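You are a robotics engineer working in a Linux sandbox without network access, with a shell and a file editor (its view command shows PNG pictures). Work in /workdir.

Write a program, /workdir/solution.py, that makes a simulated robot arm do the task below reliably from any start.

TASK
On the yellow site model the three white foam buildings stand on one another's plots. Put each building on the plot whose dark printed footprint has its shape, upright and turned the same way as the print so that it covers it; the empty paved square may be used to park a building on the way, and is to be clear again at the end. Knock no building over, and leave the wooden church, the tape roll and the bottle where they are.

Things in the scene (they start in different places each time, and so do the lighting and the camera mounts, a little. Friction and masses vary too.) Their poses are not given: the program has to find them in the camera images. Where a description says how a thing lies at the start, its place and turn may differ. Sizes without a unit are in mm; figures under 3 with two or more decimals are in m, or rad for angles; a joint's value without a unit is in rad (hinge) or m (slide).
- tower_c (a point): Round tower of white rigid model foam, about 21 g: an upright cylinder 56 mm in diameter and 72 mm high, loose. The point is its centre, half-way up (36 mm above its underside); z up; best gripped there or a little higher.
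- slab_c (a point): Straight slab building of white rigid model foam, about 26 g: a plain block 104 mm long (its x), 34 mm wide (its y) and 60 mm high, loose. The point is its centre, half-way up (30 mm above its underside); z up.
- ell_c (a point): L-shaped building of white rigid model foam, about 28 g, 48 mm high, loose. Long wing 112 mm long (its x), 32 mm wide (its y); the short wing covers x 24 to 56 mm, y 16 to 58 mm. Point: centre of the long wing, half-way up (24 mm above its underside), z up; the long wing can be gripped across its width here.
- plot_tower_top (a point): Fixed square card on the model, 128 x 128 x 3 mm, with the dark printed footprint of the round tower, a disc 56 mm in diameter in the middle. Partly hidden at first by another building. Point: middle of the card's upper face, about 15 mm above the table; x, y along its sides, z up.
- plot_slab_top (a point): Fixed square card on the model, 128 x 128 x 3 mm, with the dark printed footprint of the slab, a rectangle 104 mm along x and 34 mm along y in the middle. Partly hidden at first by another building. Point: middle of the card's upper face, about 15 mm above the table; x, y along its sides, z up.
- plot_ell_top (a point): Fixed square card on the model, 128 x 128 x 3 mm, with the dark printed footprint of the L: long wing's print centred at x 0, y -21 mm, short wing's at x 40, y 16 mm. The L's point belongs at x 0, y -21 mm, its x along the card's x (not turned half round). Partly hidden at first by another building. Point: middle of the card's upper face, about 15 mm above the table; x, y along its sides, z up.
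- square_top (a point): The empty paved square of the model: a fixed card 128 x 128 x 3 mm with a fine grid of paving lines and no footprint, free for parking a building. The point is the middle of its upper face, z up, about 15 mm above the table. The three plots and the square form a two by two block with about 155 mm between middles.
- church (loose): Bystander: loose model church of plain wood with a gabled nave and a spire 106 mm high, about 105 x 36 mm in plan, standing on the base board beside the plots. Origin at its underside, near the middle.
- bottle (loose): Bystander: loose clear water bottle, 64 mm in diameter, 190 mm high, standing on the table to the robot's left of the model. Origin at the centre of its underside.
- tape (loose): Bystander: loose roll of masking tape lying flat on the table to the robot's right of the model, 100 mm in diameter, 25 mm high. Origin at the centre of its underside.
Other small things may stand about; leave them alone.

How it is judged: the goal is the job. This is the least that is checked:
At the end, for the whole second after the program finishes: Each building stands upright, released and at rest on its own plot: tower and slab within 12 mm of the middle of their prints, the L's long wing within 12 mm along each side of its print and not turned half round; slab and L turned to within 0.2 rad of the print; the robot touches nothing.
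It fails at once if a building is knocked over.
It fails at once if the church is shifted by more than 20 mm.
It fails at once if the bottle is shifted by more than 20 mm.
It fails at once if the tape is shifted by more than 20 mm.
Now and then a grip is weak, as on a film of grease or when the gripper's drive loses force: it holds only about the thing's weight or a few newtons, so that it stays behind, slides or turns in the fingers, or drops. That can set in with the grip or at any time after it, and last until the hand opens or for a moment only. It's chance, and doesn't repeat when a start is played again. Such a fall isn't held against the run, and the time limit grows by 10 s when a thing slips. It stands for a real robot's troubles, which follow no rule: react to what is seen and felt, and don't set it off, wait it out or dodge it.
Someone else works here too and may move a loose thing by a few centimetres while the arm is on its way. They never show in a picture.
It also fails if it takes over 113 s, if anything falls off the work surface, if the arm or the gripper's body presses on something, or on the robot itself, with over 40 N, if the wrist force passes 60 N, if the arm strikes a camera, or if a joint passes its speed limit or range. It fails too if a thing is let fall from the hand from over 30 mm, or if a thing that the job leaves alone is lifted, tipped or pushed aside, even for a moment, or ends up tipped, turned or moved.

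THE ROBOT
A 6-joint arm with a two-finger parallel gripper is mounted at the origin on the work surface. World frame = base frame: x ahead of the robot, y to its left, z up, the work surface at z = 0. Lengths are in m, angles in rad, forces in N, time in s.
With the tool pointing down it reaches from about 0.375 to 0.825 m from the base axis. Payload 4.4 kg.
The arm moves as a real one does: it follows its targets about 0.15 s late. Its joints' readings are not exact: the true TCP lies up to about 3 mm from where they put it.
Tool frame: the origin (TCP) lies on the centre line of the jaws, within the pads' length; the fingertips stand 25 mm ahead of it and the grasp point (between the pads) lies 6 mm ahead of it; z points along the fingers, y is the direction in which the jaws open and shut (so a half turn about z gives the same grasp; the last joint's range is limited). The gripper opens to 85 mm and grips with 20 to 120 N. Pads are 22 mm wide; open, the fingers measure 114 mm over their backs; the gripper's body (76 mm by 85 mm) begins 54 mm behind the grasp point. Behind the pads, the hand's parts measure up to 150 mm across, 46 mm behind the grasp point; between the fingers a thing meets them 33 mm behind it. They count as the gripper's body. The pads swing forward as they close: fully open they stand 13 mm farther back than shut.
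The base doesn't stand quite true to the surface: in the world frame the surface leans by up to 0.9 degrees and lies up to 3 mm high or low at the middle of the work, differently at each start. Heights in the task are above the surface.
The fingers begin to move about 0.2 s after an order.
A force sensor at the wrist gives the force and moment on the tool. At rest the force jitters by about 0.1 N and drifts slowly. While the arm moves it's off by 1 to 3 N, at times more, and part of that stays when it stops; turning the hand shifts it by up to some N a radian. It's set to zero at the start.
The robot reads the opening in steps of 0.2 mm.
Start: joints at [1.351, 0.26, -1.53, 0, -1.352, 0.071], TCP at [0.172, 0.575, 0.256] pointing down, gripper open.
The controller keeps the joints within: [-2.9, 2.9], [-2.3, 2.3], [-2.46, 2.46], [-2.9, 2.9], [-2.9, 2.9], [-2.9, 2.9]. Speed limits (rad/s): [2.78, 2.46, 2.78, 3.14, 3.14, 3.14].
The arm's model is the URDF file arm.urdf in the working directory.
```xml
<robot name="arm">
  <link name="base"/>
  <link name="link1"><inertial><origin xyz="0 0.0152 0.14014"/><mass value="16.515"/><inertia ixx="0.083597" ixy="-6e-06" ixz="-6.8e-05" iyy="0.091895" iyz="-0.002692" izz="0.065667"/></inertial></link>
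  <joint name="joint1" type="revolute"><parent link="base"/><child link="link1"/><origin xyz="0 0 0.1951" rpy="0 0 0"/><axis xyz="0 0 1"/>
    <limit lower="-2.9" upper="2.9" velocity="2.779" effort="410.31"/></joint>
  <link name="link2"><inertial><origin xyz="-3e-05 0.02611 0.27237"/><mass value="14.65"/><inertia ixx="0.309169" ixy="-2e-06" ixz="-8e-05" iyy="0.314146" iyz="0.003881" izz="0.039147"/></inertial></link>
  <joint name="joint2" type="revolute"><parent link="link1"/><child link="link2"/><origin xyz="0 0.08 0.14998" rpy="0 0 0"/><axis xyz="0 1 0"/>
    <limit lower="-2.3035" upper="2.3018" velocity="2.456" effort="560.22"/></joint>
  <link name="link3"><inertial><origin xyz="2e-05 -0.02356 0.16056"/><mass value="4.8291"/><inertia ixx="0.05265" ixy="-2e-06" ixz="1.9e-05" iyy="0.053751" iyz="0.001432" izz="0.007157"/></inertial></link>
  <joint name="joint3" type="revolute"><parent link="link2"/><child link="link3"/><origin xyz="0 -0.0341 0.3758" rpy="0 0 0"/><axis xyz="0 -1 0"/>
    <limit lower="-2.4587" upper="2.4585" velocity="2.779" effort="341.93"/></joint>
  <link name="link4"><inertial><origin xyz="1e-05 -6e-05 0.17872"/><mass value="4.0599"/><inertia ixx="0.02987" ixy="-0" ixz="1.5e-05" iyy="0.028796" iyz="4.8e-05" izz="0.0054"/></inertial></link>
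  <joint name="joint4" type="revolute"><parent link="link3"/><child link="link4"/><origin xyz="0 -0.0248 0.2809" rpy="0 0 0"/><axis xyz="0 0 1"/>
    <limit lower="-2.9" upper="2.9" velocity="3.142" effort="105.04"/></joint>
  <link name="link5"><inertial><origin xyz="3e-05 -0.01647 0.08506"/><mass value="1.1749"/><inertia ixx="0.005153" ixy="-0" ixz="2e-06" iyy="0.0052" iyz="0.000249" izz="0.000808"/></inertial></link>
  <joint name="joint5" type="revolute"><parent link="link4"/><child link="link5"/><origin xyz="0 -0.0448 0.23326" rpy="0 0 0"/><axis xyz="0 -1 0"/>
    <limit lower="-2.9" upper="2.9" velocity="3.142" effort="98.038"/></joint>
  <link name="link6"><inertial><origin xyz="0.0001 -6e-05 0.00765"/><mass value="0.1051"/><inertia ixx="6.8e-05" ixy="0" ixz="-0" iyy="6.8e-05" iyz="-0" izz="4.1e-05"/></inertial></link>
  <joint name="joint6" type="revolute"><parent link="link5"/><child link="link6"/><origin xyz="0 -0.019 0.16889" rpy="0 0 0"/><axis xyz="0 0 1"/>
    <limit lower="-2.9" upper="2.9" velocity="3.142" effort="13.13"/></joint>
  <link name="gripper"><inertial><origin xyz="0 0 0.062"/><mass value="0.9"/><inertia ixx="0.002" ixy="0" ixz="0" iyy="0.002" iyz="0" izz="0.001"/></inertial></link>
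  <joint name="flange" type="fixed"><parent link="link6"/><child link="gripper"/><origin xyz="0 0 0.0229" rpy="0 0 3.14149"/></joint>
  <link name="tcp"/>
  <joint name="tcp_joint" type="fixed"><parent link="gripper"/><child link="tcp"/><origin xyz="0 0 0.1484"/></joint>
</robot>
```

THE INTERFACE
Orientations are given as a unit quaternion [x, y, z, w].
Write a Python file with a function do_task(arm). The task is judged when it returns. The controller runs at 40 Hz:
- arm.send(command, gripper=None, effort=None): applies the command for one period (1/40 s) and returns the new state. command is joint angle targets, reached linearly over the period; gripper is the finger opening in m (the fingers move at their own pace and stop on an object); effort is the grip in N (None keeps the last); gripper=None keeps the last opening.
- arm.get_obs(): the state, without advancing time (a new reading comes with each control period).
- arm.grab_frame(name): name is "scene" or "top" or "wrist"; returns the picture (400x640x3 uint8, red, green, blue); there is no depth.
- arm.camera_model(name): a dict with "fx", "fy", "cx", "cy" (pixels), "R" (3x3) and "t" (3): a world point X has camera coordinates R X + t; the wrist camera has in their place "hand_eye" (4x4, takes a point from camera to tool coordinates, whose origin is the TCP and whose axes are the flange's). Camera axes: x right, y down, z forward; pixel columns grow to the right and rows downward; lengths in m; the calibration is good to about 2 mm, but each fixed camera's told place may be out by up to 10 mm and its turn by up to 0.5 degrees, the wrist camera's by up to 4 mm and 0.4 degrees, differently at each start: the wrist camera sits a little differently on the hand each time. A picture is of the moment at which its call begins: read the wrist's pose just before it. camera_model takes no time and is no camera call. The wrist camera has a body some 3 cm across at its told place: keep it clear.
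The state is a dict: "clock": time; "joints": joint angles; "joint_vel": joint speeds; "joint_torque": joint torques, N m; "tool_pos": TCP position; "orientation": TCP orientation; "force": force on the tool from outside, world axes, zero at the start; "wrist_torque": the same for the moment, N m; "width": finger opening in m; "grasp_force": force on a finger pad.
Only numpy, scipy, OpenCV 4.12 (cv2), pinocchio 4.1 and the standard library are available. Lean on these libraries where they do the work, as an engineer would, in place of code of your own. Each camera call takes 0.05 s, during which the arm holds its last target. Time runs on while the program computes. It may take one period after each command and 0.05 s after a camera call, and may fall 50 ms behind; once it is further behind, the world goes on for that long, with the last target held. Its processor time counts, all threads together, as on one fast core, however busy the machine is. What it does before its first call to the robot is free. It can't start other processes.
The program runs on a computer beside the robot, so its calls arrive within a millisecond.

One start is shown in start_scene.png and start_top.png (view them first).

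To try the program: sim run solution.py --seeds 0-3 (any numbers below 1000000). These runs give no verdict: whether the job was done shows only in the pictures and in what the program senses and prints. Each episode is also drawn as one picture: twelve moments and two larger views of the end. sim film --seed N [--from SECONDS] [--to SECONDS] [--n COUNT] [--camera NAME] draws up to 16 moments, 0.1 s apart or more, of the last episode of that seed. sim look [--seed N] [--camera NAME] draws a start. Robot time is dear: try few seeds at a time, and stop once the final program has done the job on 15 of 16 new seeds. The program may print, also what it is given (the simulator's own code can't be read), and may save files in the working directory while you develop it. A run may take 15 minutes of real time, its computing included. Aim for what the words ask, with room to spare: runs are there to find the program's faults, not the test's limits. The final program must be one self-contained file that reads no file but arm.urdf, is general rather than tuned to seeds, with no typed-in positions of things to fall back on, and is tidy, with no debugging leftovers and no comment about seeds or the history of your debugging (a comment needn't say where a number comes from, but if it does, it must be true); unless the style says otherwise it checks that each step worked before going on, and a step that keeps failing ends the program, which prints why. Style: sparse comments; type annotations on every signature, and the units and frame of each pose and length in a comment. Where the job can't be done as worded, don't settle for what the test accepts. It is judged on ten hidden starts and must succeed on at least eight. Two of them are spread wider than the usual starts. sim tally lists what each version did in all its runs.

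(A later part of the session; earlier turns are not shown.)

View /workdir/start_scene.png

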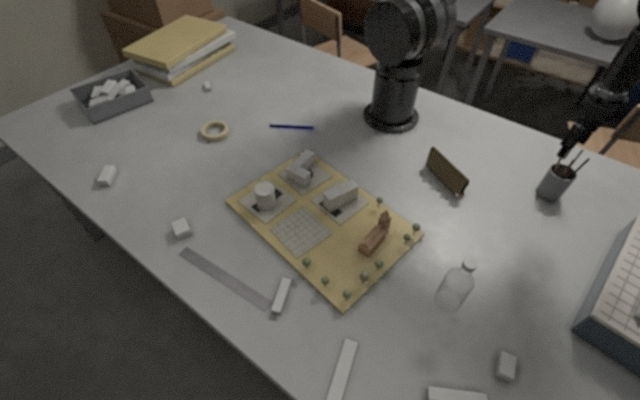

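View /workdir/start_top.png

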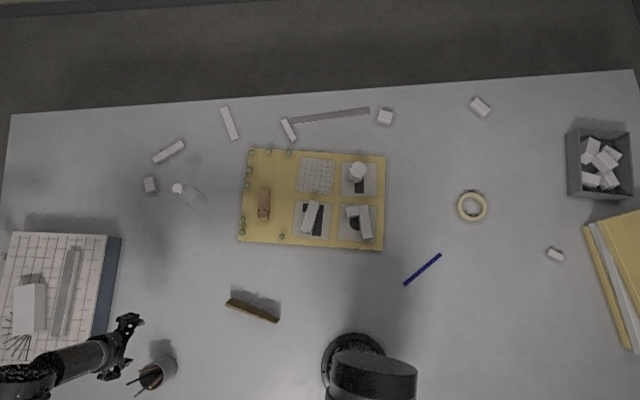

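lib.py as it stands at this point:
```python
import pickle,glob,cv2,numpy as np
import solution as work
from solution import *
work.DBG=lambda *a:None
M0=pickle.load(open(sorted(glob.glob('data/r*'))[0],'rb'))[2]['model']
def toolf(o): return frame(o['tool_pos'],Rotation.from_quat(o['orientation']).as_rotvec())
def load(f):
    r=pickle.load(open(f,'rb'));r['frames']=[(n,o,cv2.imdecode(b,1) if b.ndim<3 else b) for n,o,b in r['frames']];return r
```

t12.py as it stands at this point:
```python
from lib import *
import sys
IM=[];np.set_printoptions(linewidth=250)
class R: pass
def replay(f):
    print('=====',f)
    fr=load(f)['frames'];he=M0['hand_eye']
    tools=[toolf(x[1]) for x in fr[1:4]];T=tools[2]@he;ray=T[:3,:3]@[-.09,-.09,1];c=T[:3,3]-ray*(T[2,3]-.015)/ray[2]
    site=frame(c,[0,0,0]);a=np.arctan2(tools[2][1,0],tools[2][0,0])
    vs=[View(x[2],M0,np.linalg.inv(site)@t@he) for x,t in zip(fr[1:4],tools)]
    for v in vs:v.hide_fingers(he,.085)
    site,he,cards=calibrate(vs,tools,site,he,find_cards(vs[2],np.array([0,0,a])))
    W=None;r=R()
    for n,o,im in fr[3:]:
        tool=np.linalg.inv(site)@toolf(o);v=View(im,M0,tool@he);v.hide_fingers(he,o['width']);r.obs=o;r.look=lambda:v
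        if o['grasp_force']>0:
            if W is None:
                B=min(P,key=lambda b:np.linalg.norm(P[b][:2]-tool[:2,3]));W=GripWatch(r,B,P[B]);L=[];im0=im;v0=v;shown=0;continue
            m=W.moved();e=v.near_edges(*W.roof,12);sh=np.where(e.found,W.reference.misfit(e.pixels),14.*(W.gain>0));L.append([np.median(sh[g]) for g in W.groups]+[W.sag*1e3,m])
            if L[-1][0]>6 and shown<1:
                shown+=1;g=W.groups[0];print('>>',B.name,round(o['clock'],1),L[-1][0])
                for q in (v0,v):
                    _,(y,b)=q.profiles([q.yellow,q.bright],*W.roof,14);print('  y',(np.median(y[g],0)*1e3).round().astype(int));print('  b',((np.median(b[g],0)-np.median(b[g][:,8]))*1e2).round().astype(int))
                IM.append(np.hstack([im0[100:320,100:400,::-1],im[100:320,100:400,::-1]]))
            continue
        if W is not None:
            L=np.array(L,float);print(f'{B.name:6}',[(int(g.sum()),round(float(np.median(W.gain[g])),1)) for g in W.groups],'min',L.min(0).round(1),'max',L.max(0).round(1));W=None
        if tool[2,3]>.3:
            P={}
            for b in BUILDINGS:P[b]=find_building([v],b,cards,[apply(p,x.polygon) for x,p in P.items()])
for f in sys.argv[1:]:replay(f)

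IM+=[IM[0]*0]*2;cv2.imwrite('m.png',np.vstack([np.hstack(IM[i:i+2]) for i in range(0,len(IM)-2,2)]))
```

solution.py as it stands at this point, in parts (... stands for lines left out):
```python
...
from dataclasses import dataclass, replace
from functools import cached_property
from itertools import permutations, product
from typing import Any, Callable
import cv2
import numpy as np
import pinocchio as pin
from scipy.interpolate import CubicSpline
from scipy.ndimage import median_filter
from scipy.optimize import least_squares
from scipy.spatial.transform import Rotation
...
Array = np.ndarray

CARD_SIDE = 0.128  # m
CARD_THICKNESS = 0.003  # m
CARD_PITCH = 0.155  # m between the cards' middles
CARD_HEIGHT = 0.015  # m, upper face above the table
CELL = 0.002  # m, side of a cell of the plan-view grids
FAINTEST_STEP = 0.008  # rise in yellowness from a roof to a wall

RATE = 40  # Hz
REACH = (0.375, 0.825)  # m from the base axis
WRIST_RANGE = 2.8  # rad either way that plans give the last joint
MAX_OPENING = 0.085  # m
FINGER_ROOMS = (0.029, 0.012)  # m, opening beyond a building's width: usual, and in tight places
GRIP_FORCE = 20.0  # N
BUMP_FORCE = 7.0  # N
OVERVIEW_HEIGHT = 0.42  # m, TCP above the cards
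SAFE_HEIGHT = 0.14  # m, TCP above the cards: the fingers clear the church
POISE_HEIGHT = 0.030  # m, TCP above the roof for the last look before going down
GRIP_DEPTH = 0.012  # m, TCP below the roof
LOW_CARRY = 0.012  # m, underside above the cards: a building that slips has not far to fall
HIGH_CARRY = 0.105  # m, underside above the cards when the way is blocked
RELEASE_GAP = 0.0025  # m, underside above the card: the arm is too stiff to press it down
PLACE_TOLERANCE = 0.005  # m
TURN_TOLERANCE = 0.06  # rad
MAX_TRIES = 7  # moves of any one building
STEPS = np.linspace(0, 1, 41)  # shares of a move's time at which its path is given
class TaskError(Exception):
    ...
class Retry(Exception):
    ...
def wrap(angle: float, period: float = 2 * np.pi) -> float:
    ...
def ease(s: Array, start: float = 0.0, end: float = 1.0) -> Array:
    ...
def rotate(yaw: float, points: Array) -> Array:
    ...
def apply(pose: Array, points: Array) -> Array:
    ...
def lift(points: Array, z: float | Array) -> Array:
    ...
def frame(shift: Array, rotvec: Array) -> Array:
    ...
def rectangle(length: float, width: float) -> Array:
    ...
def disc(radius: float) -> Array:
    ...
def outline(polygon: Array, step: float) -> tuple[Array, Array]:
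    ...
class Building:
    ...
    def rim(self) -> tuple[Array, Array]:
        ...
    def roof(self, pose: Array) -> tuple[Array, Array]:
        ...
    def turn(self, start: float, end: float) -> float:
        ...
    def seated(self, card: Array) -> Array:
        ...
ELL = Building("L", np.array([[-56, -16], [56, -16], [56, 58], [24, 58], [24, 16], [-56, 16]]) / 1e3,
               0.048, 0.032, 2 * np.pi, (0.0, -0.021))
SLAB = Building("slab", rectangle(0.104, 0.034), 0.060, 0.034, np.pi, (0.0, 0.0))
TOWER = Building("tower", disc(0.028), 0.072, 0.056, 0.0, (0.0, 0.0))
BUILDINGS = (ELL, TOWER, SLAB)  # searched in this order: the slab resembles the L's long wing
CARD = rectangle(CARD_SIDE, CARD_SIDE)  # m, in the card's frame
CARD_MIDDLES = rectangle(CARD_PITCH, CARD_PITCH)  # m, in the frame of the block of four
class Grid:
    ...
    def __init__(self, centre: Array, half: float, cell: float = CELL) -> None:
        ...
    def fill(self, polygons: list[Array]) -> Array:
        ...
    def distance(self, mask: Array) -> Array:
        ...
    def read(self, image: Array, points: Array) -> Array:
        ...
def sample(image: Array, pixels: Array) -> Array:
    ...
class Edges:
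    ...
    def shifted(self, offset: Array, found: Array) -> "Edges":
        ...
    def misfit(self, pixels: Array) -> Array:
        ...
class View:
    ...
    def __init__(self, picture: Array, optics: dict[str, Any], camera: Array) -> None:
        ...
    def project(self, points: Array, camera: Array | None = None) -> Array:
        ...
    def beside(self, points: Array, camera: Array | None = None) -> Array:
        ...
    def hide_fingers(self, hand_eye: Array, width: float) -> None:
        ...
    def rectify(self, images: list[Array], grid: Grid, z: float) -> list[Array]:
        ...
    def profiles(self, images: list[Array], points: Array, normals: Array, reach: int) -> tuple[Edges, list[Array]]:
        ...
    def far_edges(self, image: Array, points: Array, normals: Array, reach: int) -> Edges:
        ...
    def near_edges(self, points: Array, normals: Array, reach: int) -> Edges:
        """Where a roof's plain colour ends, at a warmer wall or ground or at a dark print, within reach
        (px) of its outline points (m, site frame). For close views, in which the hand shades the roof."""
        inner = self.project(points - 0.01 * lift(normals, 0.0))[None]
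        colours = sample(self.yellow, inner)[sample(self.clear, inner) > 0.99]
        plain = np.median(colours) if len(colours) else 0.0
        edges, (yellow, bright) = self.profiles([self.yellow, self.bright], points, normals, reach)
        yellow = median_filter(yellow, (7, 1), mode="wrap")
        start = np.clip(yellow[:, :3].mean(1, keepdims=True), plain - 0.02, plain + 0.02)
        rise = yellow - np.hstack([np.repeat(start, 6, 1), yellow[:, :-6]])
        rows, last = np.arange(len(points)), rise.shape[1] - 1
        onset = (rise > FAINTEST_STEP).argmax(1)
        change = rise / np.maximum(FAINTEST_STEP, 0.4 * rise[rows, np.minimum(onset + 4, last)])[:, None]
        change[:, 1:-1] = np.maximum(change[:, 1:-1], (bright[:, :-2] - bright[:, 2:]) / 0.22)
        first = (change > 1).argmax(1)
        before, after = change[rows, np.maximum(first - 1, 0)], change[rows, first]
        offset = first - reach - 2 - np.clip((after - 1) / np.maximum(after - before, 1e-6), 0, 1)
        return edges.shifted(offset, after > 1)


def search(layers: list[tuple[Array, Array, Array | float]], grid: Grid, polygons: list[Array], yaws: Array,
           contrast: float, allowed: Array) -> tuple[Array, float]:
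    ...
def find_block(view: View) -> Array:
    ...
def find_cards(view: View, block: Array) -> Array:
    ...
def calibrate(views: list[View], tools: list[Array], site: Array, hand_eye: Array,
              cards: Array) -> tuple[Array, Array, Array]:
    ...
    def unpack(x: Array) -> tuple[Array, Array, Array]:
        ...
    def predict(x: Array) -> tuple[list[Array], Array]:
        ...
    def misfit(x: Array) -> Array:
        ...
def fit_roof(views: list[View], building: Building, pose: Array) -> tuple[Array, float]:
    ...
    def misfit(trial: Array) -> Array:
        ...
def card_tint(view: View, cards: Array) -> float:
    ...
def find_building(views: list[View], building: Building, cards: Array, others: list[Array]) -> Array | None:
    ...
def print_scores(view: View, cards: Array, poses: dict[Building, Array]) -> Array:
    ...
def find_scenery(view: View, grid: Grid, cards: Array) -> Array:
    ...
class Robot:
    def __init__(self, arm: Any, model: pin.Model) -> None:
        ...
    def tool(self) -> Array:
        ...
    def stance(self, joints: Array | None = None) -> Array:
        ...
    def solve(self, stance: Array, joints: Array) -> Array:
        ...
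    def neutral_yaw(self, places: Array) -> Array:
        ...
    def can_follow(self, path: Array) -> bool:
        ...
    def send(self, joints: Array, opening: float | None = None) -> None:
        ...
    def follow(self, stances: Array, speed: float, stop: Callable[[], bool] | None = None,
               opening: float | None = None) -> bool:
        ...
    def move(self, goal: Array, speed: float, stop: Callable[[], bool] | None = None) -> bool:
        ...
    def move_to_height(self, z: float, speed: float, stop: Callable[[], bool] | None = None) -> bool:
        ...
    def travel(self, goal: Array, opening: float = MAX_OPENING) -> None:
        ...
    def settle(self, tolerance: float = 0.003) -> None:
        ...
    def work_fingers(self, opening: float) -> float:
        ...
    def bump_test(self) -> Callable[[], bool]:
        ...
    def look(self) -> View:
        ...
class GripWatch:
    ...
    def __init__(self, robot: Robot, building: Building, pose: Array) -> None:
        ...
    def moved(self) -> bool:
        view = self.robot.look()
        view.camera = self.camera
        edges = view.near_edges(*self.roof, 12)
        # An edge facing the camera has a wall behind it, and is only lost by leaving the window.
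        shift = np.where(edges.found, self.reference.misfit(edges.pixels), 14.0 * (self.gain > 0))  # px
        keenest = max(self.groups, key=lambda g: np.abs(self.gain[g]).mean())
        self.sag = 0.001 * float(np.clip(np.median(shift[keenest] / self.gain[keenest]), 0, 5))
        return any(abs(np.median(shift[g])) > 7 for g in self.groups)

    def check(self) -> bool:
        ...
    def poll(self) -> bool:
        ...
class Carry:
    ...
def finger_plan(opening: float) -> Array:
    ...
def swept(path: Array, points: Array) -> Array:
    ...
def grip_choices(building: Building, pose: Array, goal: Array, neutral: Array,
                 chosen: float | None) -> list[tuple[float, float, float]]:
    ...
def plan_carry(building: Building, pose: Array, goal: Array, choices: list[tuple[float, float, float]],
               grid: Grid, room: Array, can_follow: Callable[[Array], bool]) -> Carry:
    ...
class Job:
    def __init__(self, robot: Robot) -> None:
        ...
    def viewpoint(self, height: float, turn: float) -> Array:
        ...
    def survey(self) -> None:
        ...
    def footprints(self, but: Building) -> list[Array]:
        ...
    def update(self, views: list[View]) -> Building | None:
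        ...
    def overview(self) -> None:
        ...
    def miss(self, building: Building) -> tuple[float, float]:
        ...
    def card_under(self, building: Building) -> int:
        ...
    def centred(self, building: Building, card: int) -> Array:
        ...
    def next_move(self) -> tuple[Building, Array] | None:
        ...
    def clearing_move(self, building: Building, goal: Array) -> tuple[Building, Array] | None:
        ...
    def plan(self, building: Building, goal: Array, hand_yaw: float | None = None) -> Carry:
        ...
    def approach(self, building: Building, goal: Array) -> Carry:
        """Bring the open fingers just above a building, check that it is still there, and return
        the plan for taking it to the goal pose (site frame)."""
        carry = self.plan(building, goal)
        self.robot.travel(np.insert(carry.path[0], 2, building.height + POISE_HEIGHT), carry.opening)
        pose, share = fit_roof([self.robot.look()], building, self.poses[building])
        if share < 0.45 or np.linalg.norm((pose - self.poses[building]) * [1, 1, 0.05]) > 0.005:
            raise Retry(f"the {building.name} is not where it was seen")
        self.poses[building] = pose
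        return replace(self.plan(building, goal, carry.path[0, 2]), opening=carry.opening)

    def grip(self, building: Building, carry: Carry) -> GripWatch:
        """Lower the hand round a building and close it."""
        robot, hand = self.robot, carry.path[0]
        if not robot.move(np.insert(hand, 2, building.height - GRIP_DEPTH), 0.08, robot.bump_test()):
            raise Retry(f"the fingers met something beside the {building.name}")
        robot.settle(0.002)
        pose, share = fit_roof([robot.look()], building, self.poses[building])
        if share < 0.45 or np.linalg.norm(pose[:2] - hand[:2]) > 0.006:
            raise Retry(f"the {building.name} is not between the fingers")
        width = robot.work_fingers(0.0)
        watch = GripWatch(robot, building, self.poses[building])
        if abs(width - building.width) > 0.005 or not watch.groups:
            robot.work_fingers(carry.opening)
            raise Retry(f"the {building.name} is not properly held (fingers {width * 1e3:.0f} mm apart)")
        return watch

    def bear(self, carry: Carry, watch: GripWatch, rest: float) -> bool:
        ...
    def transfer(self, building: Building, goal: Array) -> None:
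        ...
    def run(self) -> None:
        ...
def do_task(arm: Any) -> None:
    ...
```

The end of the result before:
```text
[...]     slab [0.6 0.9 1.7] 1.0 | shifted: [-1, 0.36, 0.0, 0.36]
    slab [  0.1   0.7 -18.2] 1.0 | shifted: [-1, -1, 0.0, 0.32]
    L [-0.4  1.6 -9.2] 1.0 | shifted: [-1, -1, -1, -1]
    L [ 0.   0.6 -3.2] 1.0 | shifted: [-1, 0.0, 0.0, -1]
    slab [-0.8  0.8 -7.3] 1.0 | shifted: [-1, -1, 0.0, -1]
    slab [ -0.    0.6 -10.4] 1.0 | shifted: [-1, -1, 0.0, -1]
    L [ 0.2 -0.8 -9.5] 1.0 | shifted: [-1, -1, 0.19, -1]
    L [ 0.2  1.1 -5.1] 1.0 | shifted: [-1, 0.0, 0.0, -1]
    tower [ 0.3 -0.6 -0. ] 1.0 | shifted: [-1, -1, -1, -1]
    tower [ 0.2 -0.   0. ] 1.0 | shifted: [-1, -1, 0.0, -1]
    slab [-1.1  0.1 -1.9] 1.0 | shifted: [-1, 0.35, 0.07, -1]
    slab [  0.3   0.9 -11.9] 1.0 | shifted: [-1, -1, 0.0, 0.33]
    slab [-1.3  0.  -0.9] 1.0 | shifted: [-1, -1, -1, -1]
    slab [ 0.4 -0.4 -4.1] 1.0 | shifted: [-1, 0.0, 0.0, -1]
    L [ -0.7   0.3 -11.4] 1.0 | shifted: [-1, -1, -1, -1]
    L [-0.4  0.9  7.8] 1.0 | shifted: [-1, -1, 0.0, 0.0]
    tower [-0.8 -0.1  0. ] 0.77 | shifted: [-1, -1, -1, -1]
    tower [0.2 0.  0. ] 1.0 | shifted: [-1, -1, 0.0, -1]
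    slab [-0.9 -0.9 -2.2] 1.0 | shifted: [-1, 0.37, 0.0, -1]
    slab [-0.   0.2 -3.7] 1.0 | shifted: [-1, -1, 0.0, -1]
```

```bash
cd /workdir; python3 - <<'E'
s=open('solution.py').read()
a="return any(abs(np.median(shift[g])) > 7 for g in self.groups)"
assert a in s
s=s.replace(a,"return any(abs(np.median(shift[g])) > SLIP_SHIFT for g in self.groups)")
s=s.replace("from a roof to a wall\n","from a roof to a wall\nSLIP_SHIFT = 5.5  # px that a held roof's edges may move in the wrist picture\n",1)
s=s.replace("share < 0.45","share < 0.5")
open('solution.py','w').write(s)
E
python3 -c "import solution"; sim run solution.py --seeds 100-103
```

```text
seed 100: ran (55.46 s, 1.58 s of it while the program computed)
  peaks (forces smoothed over 0.04 s; joint_speed as a share of its limit): {'wrist_N': 13.69, 'joint_speed': 0.64}
  printed:
      7.8 s: moving the slab
     20.5 s: moving the L
     32.0 s: moving the tower
     42.7 s: moving the slab
    the L stands 1.5 mm and 0.003 rad from its print
    the tower stands 2.7 mm and 0.000 rad from its print
    the slab stands 1.4 mm and 0.011 rad from its print
seed 101: ran (55.43 s, 1.58 s of it while the program computed)
  peaks (forces smoothed over 0.04 s; joint_speed as a share of its limit): {'wrist_N': 12.96, 'joint_speed': 0.63}
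  printed:
      7.8 s: moving the L
     20.4 s: moving the tower
     31.5 s: moving the slab
     42.7 s: moving the L
    the L stands 2.0 mm and 0.007 rad from its print
    the tower stands 2.9 mm and 0.000 rad from its print
    the slab stands 1.3 mm and 0.004 rad from its print
seed 102: ran (55.55 s, 1.57 s of it while the program computed)
  peaks (forces smoothed over 0.04 s; joint_speed as a share of its limit): {'wrist_N': 11.2, 'joint_speed': 0.64}
  printed:
      7.5 s: moving the L
     20.1 s: moving the tower
     31.4 s: moving the slab
     42.8 s: moving the L
    the L stands 0.5 mm and 0.013 rad from its print
    the tower stands 1.5 mm and 0.000 rad from its print
    the slab stands 1.0 mm and 0.005 rad from its print
seed 103: ran (71.48 s, 1.58 s of it while the program computed)
  peaks (forces smoothed over 0.04 s; joint_speed as a share of its limit): {'wrist_N': 12.54, 'joint_speed': 0.64}
  printed:
      7.7 s: moving the slab
     15.0 s: the slab slipped in the fingers
     17.5 s: moving the slab
     23.3 s: the slab slipped in the fingers
     25.8 s: moving the slab
     36.4 s: moving the L
     47.4 s: moving the tower
     58.7 s: moving the slab
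    the L stands 0.7 mm and 0.010 rad from its print
    the tower stands 3.5 mm and 0.000 rad from its print
    the slab stands 1.0 mm and 0.011 rad from its print
seed 100 drawn, picture: /workdir/pics/film_24_100.png
seed 101 drawn, picture: /workdir/pics/film_24_101.png
seed 102 drawn, picture: /workdir/pics/film_24_102.png
seed 103 drawn, picture: /workdir/pics/film_24_103.png
4 run
```

```bash
cd /workdir; sim film --seed 103 --from 12 --to 24 --n 16 --camera wrist; cat > ends.py <<'E'
import sys,glob,cv2,numpy as np
ims=[]
for s in sys.argv[1:]:
    f=max(glob.glob(f'pics/film_*_{s}.png'),key=lambda p:int(p.split('_')[1]));im=cv2.imread(f)[675:,:1200]
    ims.append(cv2.putText(im.copy(),s,(500,40),0,1,(0,0,255),2))
ims=[cv2.resize(i,None,fx=.75,fy=.75,interpolation=cv2.INTER_AREA) for i in ims]
cv2.imwrite('ends.png',np.vstack([np.hstack(ims[i:i+2]) for i in range(0,len(ims),2)]))
E
cp pics/film_24_103.png /tmp/keep103.png; python3 ends.py 100 101 102 103; ls -t pics | head -3
```

```text
picture: /workdir/pics/part_0_103.png
part_0_103.png
film_24_103.png
film_24_102.png
```

View /workdir/pics/part_0_103.png

View /workdir/ends.png

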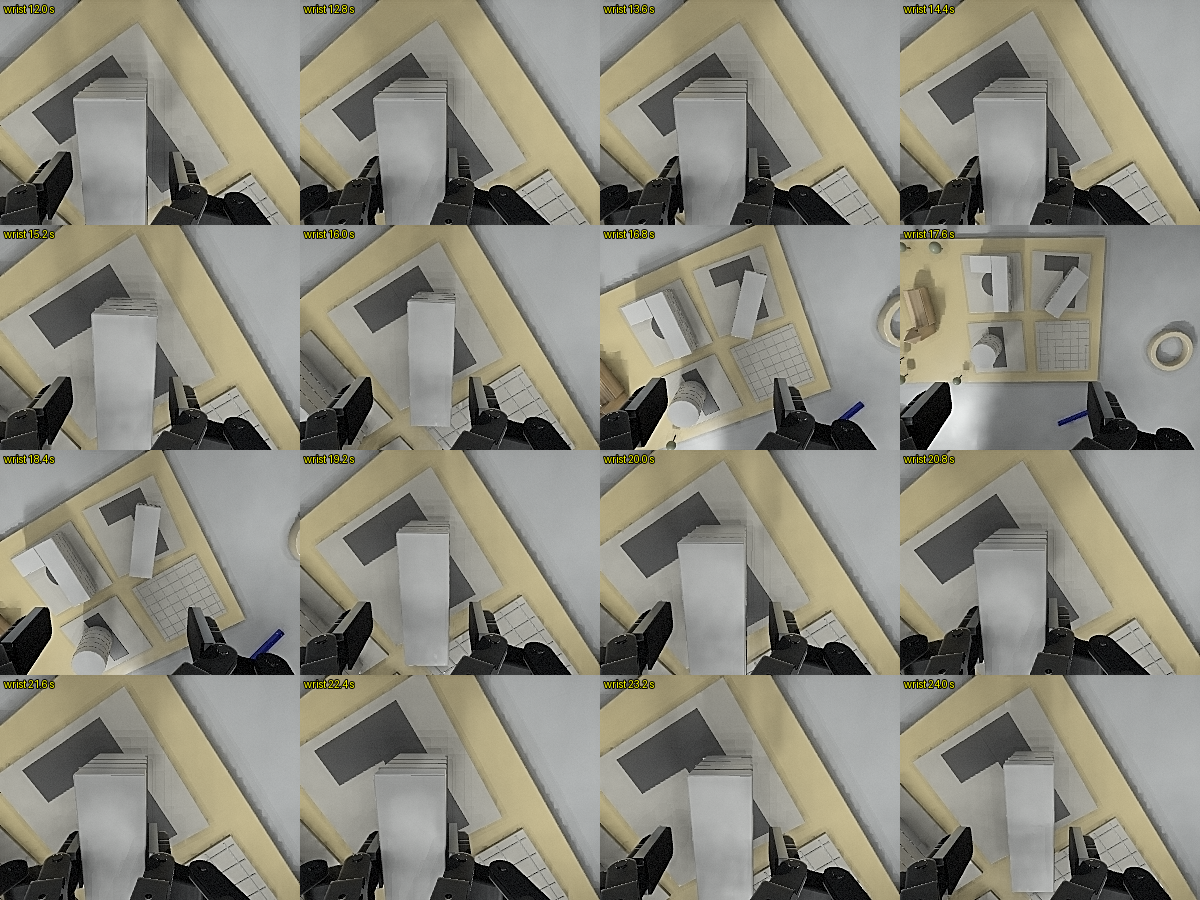

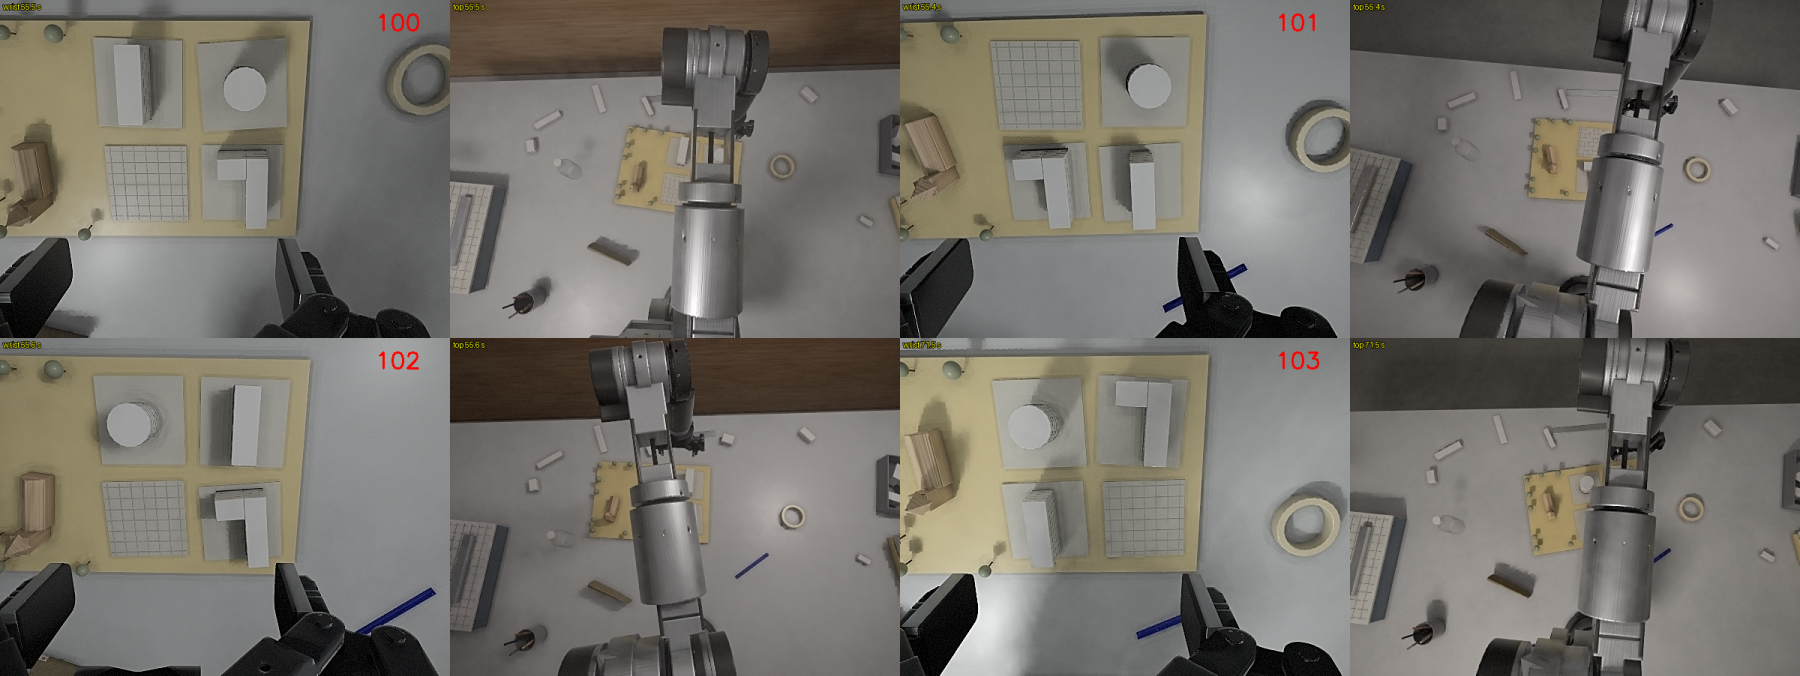

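```bash
cd /workdir; cat solution.py tail.py > dev.py; sim run dev.py --seeds 103 | grep -v plan; f=$(ls -t data/d* | head -1); echo $f; sed -i 's/if L\[-1\]\[0\]>6 and shown<1:/if np.abs(L[-1][:-2]).max()>4 and shown<1:/; s/g=W.groups\[0\];print/g=W.groups[int(np.abs(L[-1][:-2]).argmax())];print(sh[g].round(1));print/; s/B.name,round(o\[.clock.\],1),L\[-1\]\[0\])/B.name,round(o["clock"],1),L[-1])/' t12.py; python3 t12.py $f
```

View /workdir/m.png

```text
seed 103: ran (55.98 s, 2.41 s of it while the program computed)
  peaks (forces smoothed over 0.04 s; joint_speed as a share of its limit): {'wrist_N': 13.52, 'joint_speed': 0.64}
  printed:
      7.7 s: moving the slab
       fit tower 0.54 [ 0.013 -0.581  0.   ] 0.83
     20.0 s: moving the L
     31.0 s: moving the tower
     42.3 s: moving the slab
    the L stands 0.6 mm and 0.010 rad from its print
    the tower stands 2.2 mm and 0.000 rad from its print
    the slab stands 1.1 mm and 0.010 rad from its print
    astray 
    data/d1799221415688201327.pkl
seed 103 drawn, picture: /workdir/pics/film_25_103.png
1 run
data/d1799221415688201327.pkl
===== data/d1799221415688201327.pkl
slab   [(14, 1.0), (9, -1.3)] min [0. 0. 0. 0.] max [2.9 0.9 0.  0. ]
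L      [(30, 0.8), (22, -1.7)] min [-0.1 -0.2  0.   0. ] max [0.2 0.2 0.1 0. ]
tower  [(22, 1.5)] min [-0.  0.  0.] max [0.2 0.2 0. ]
slab   [(14, 1.0), (9, -1.3)] min [-0.7 -0.9  0.   0. ] max [0.1 0.2 0.7 0. ]
Traceback (most recent call last):
  File "/workdir/t12.py", line 33, in <module>
    IM+=[IM[0]*0]*2;cv2.imwrite('m.png',np.vstack([np.hstack(IM[i:i+2]) for i in range(0,len(IM)-2,2)]))
         ~~^^^
IndexError: list index out of range
```

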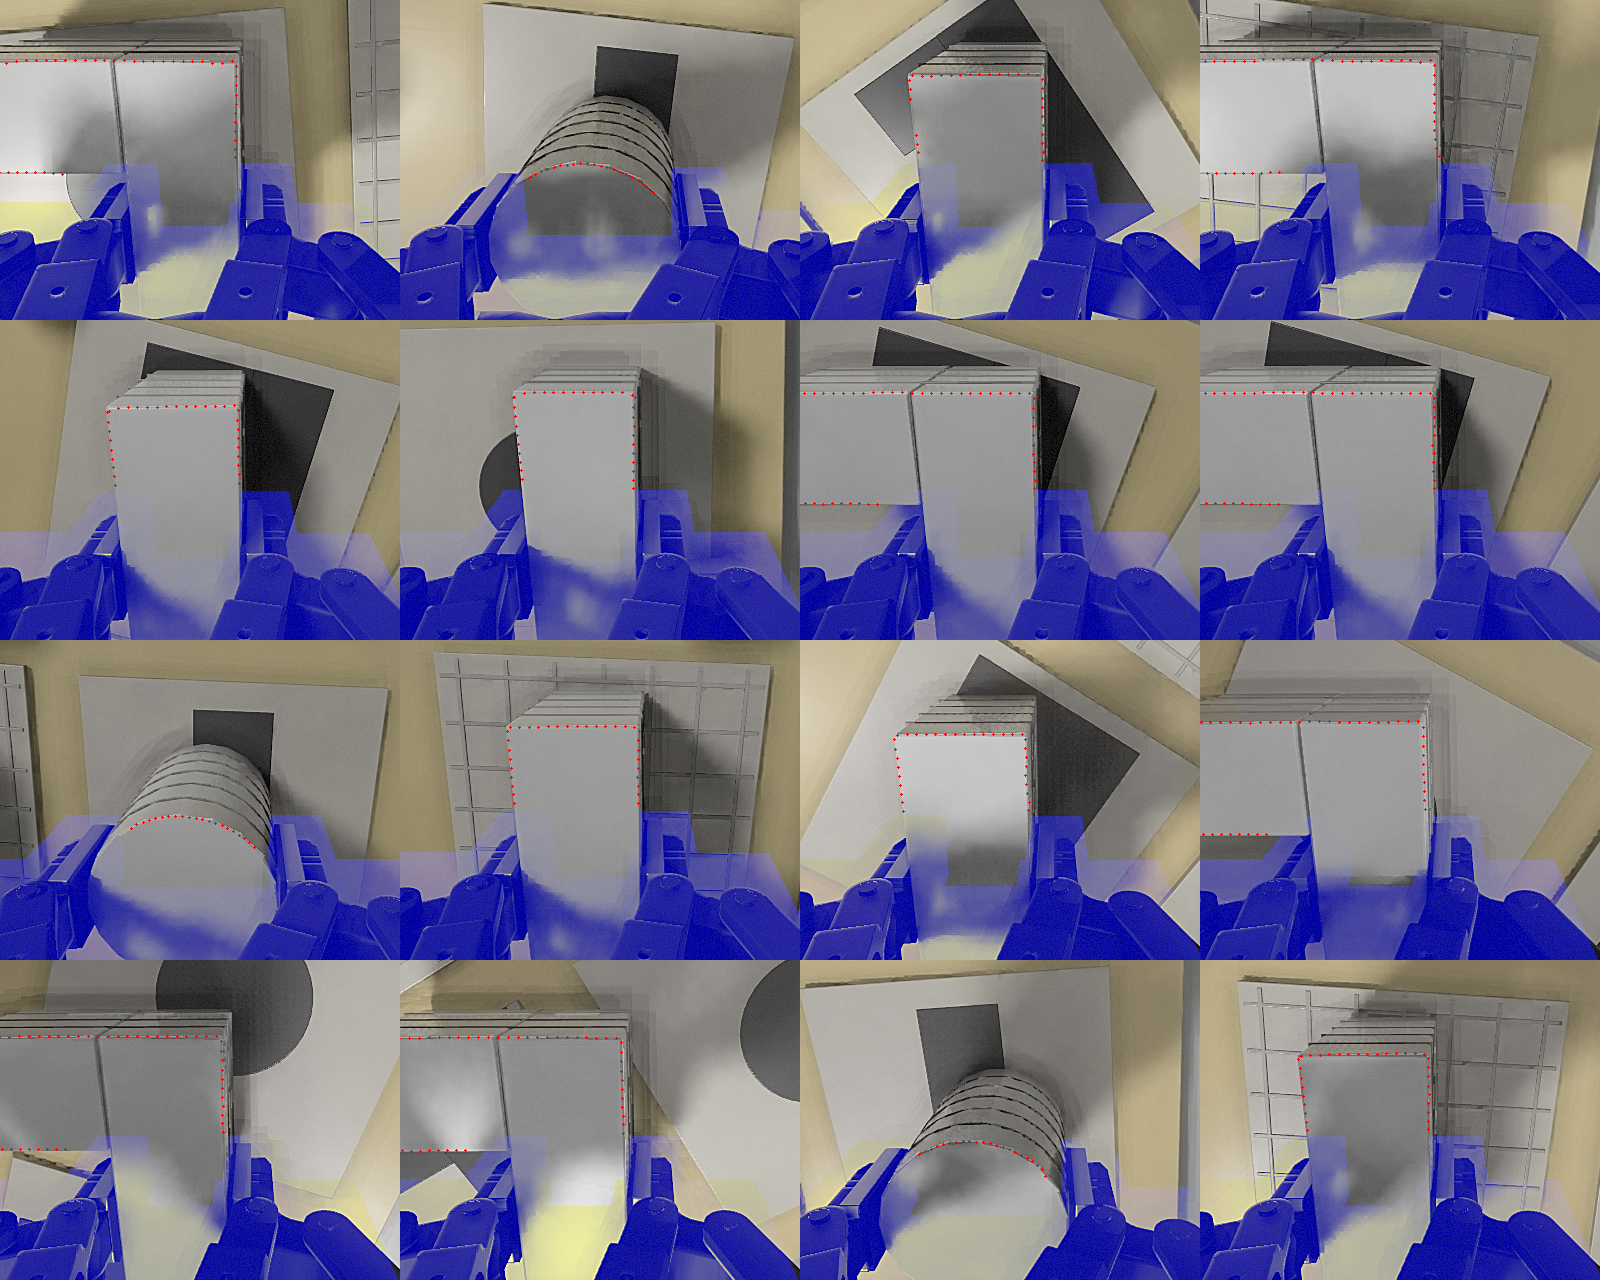

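```bash
cd /workdir; cp solution.py bak3.py; python3 - <<'E'
s=open('solution.py').read()
a='''        first = (change > 1).argmax(1)
'''
assert s.count(a)==1
s=s.replace(a,'''        # Where the wall is hardly warmer, the glint of the bevel just inside the edge still marks it.
        glint = median_filter(bright[:, 3:-3] - (bright[:, :-6] + bright[:, 6:]) / 2, (3, 1), mode="wrap")
        change[:, 6:] = np.maximum(change[:, 6:], glint / 0.035)
'''+a)
open('solution.py','w').write(s)
E
cat > t13.py <<'E'
import sys,solution
solution.FAINTEST_STEP=float(sys.argv.pop(1))
exec(open('t11.py').read())
E
export OPENBLAS_NUM_THREADS=1; python3 t13.py 0.008 data/d* > a.txt & python3 t13.py 0.03 data/d* > b.txt & python3 t7.py data/d17992200* data/d17992204* data/d17992205* data/d17992214* | grep shifted > c.txt; wait; paste <(cut -c1-110 a.txt) <(sed 's/.*min/min/' b.txt) | grep -v ==; sed 's/.*\] \([01]\.[0-9]*\) |.*/\1/' c.txt | sort | uniq -c; sed 's/.*shifted: //' c.txt | tr -d '[],' | tr ' ' '\n' | sort -g | tail -3
```

```text
L      [(30, 0.7), (20, -1.6)] min [-0.  -1.3  0.1  0. ] max [ 0.2 -0.2  0.6  0. ]	min [-0.  -1.4  0.   0. ] max [ 0.2 -0.   0.6  0. ]
tower  [(22, 1.4)] min [-0.  0.  0.] max [0.6 0.4 0. ]	min [0.1 0.  0. ] max [1.8 1.2 0. ]
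slab   [(14, 0.8), (9, -1.3)] min [-0.1 -1.1  0.   0. ] max [0.1 0.1 0.8 0. ]	min [-0.1 -0.7  0.   0. ] max [0.1 3.2 0.5 0. ]
L      [(30, 0.7), (20, -1.6)] min [-0.1  0.   0.   0. ] max [0.1 0.2 0.  0. ]	min [-0.1  0.   0.   0. ] max [0.1 0.2 0.  0. ]
slab   [(14, 0.9), (9, -1.4)] min [-0.6 -0.2  0.   0. ] max [0.7 0.2 0.1 0. ]	min [-0.4 -0.2  0.   0. ] max [0.2 0.3 0.1 0. ]
L      [(13, 0.8), (10, -1.3)] min [-1.8 -1.4  0.   0. ] max [0.5 0.4 1.  0. ]	min [-2.7 -0.8  0.   0. ] max [-0.   2.3  0.6  0. ]
L      [(30, 0.8), (18, -1.6)] min [ 1.5 -4.7  2.6  0. ] max [ 1.7 -4.6  2.6  0. ]	min [ 1.6 -4.9  2.9  0. ] max [ 1.6 -4.9  2.9  0. ]
L      [(30, 0.8), (18, -1.6)] min [-0.  -0.1  0.   0. ] max [0.5 0.  0.  0. ]	min [-0.1 -0.   0.   0. ] max [0.1 0.  0.  0. ]
tower  [(21, 1.5)] min [-0.2  0.   0. ] max [0.4 0.2 0. ]	min [-0.  0.  0.] max [0.2 0.2 0. ]
slab   [(14, 0.9), (9, -1.4)] min [ 0.1 -0.5  0.   0. ] max [0.6 0.1 0.4 0. ]	min [-0.1 -0.9  0.   0. ] max [0.3 0.2 0.7 0. ]
slab   [(14, 1.0), (9, -1.5)] min [-0.7 -1.4  0.   0. ] max [0. 0. 1. 0.]	min [-0.7 -1.   0.   0. ] max [0.  2.2 0.7 0. ]
L      [(29, 0.9), (13, -1.7)] min [-1.8 -0.2  0.   0. ] max [0.  0.2 0.1 0. ]	min [-1.7 -0.1  0.   0. ] max [-0.   0.5  0.   0. ]
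L      [(29, 0.9), (13, -1.7)] min [-0.2 -0.   0.   0. ] max [0.1 1.3 0.  0. ]	min [-0.2 -0.3  0.   0. ] max [0.  0.8 0.2 0. ]
L      [(28, 0.9), (13, -1.7)] min [-0.3 -0.1  0.   0. ] max [-0.   0.1  0.1  0. ]	min [-0.2  0.   0.   0. ] max [-0.   3.4  0.   0. ]
tower  [(23, 1.5)] min [-0.1  0.   0. ] max [0. 0. 0.]	min [-0.1  0.   0. ] max [0.1 0.1 0. ]
slab   [(14, 1.0), (9, -1.4)] min [-0.1 -0.9  0.   0. ] max [0.  1.  0.6 0. ]	min [-0.1 -2.5  0.   0. ] max [0.  1.5 1.7 0. ]
L      [(30, 0.8), (19, -1.7)] min [-0.1 -0.5  0.   0. ] max [0.1 0.1 0.3 0. ]	min [-0. -1.  0.  0.] max [ 0.  -0.   0.6  0. ]
tower  [(22, 1.5)] min [-0.1  0.   0. ] max [0. 0. 0.]	min [-0.1  0.   0. ] max [0. 0. 0.]
slab   [(14, 0.9), (9, -1.3)] min [-0.  -0.1  0.   0. ] max [0.1 0.9 0.1 0. ]	min [-0.1 -2.5  0.   0. ] max [0.1 0.1 2.  0. ]
L      [(30, 0.8), (19, -1.7)] min [-0.  -0.6  0.   0. ] max [ 0.1 -0.   0.4  0. ]	min [-0.  -1.5  0.   0. ] max [ 0.1 -0.1  0.9  0. ]
L      [(29, 0.8), (14, -1.7)] min [-0.9 -0.4  0.   0. ] max [1.5 0.6 0.2 0. ]	min [-0.9 -1.7  0.2  0. ] max [ 2.8 -0.4  1.   0. ]
tower  [(22, 1.5)] min [-0.5  0.   0. ] max [1.  0.7 0. ]	min [-0.1  0.   0. ] max [0.1 0.  0. ]
slab   [(14, 1.0), (9, -1.4)] min [-0.2 -0.6  0.   0. ] max [0.  0.6 0.4 0. ]	min [-0.2 -0.6  0.   0. ] max [0.  0.7 0.4 0. ]
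L      [(29, 0.8), (15, -1.7)] min [-0.2 -0.   0.   0. ] max [0.3 0.  0.  0. ]	min [-0.2 -0.1  0.   0. ] max [0.2 0.  0.  0. ]
slab   [(14, 1.0), (9, -1.3)] min [-0.5 -0.3  0.   0. ] max [ 0.1 -0.   0.2  0. ]	min [-0.3 -0.2  0.   0. ] max [0.1 0.  0.2 0. ]
L      [(29, 0.9), (15, -1.7)] min [ 0.  -0.4  0.   0. ] max [0.4 0.5 0.1 0. ]	min [ 0.  -1.8  0.   0. ] max [0.5 0.1 1.1 0. ]
tower  [(22, 1.6)] min [-0.1  0.   0. ] max [0.3 0.2 0. ]	min [-0.3  0.   0. ] max [0.2 0.2 0. ]
slab   [(14, 1.0), (9, -1.4)] min [-0.1 -0.1  0.   0. ] max [0.  0.  0.1 0. ]	min [-0.2 -0.1  0.   0. ] max [0.1 0.2 0.  0. ]
slab   [(14, 0.9), (9, -1.3)] min [-1.3 -0.6  0.   0. ] max [0.1 1.3 0.4 0. ]	min [-1.5 -0.1  0.   0. ] max [0.1 5.5 0.1 0. ]
L      [(30, 0.8), (21, -1.6)] min [-0.8 -0.2  0.   0. ] max [0.  0.1 0.1 0. ]	min [-0.8 -0.5  0.   0. ] max [0.  1.6 0.2 0. ]
tower  [(22, 1.5)] min [-0.4  0.   0. ] max [0.1 0.  0. ]	min [-0.3  0.   0. ] max [1.3 1.  0. ]
slab   [(14, 0.9), (9, -1.3)] min [-0.1 -0.6  0.   0. ] max [0.  0.2 0.5 0. ]	min [-0.1 -0.9  0.   0. ] max [0.  0.5 0.7 0. ]
slab   [(14, 1.0), (9, -1.4)] min [-0.  -0.2  0.   0. ] max [0.  1.2 0.2 0. ]	min [-0.  -0.7  0.   0. ] max [0.  1.3 0.5 0. ]
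L      [(28, 0.9), (13, -1.8)] min [-0.  -0.5  0.   0. ] max [0.1 0.4 0.3 0. ]	min [-0.  -0.3  0.   0. ] max [0.1 2.3 0.2 0. ]
tower  [(22, 1.6)] min [0.1 0.  0. ] max [0.3 0.2 0. ]	min [0. 0. 0.] max [0.2 0.1 0. ]
slab   [(14, 1.0), (9, -1.4)] min [-0.1 -0.6  0.   0. ] max [0.  0.7 0.4 0. ]	min [-0.1  0.1  0.   0. ] max [0.1 4.8 0.  0. ]
tower  [(21, 1.6)] min [-0.2  0.   0. ] max [-0.1  0.   0. ]	min [-0.3  0.   0. ] max [-0.1  0.   0. ]
slab   [(14, 1.0), (9, -1.3)] min [-0.  -0.2  0.   0. ] max [1.  0.4 0.1 0. ]	min [-0.  -0.4  0.   0. ] max [1.1 0.2 0.3 0. ]
L      [(13, 0.9), (10, -1.3)] min [  9.  -12.1   5.    1. ] max [  9.  -11.9   5.    1. ]	min [9.1 0.  0.  1. ] max [9.1 0.  0.  1. ]
L      [(13, 0.9), (10, -1.3)] min [-0.  -0.9  0.   0. ] max [3.3 0.4 0.7 0. ]	min [-0. -1.  0.  0.] max [5.7 0.6 0.8 1. ]
tower  [(22, 1.6)] min [-0.5  0.   0. ] max [-0.2  0.   0. ]	min [-0.5  0.   0. ] max [-0.3  0.   0. ]
slab   [(14, 1.0), (9, -1.3)] min [-0.1  0.   0.   0. ] max [0.8 0.9 0.  0. ]	min [-0.1  0.   0.   0. ] max [0.9 2.7 0.  0. ]
L      [(30, 0.9), (22, -1.7)] min [-0.  -0.3  0.   0. ] max [0.1 0.5 0.2 0. ]	min [-0.  -0.6  0.   0. ] max [0.1 1.1 0.3 0. ]
tower  [(22, 1.5)] min [0. 0. 0.] max [0.1 0.1 0. ]	min [0. 0. 0.] max [0.1 0.1 0. ]
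slab   [(14, 1.0), (9, -1.3)] min [-0.4 -0.9  0.   0. ] max [-0.1  0.2  0.8  0. ]	min [-0.3 -0.6  0.   0. ] max [-0.1  3.5  0.5  0. ]
      2 0.91
      2 0.95
      2 0.97
     71 1.0
0.37
0.37
0.38
```

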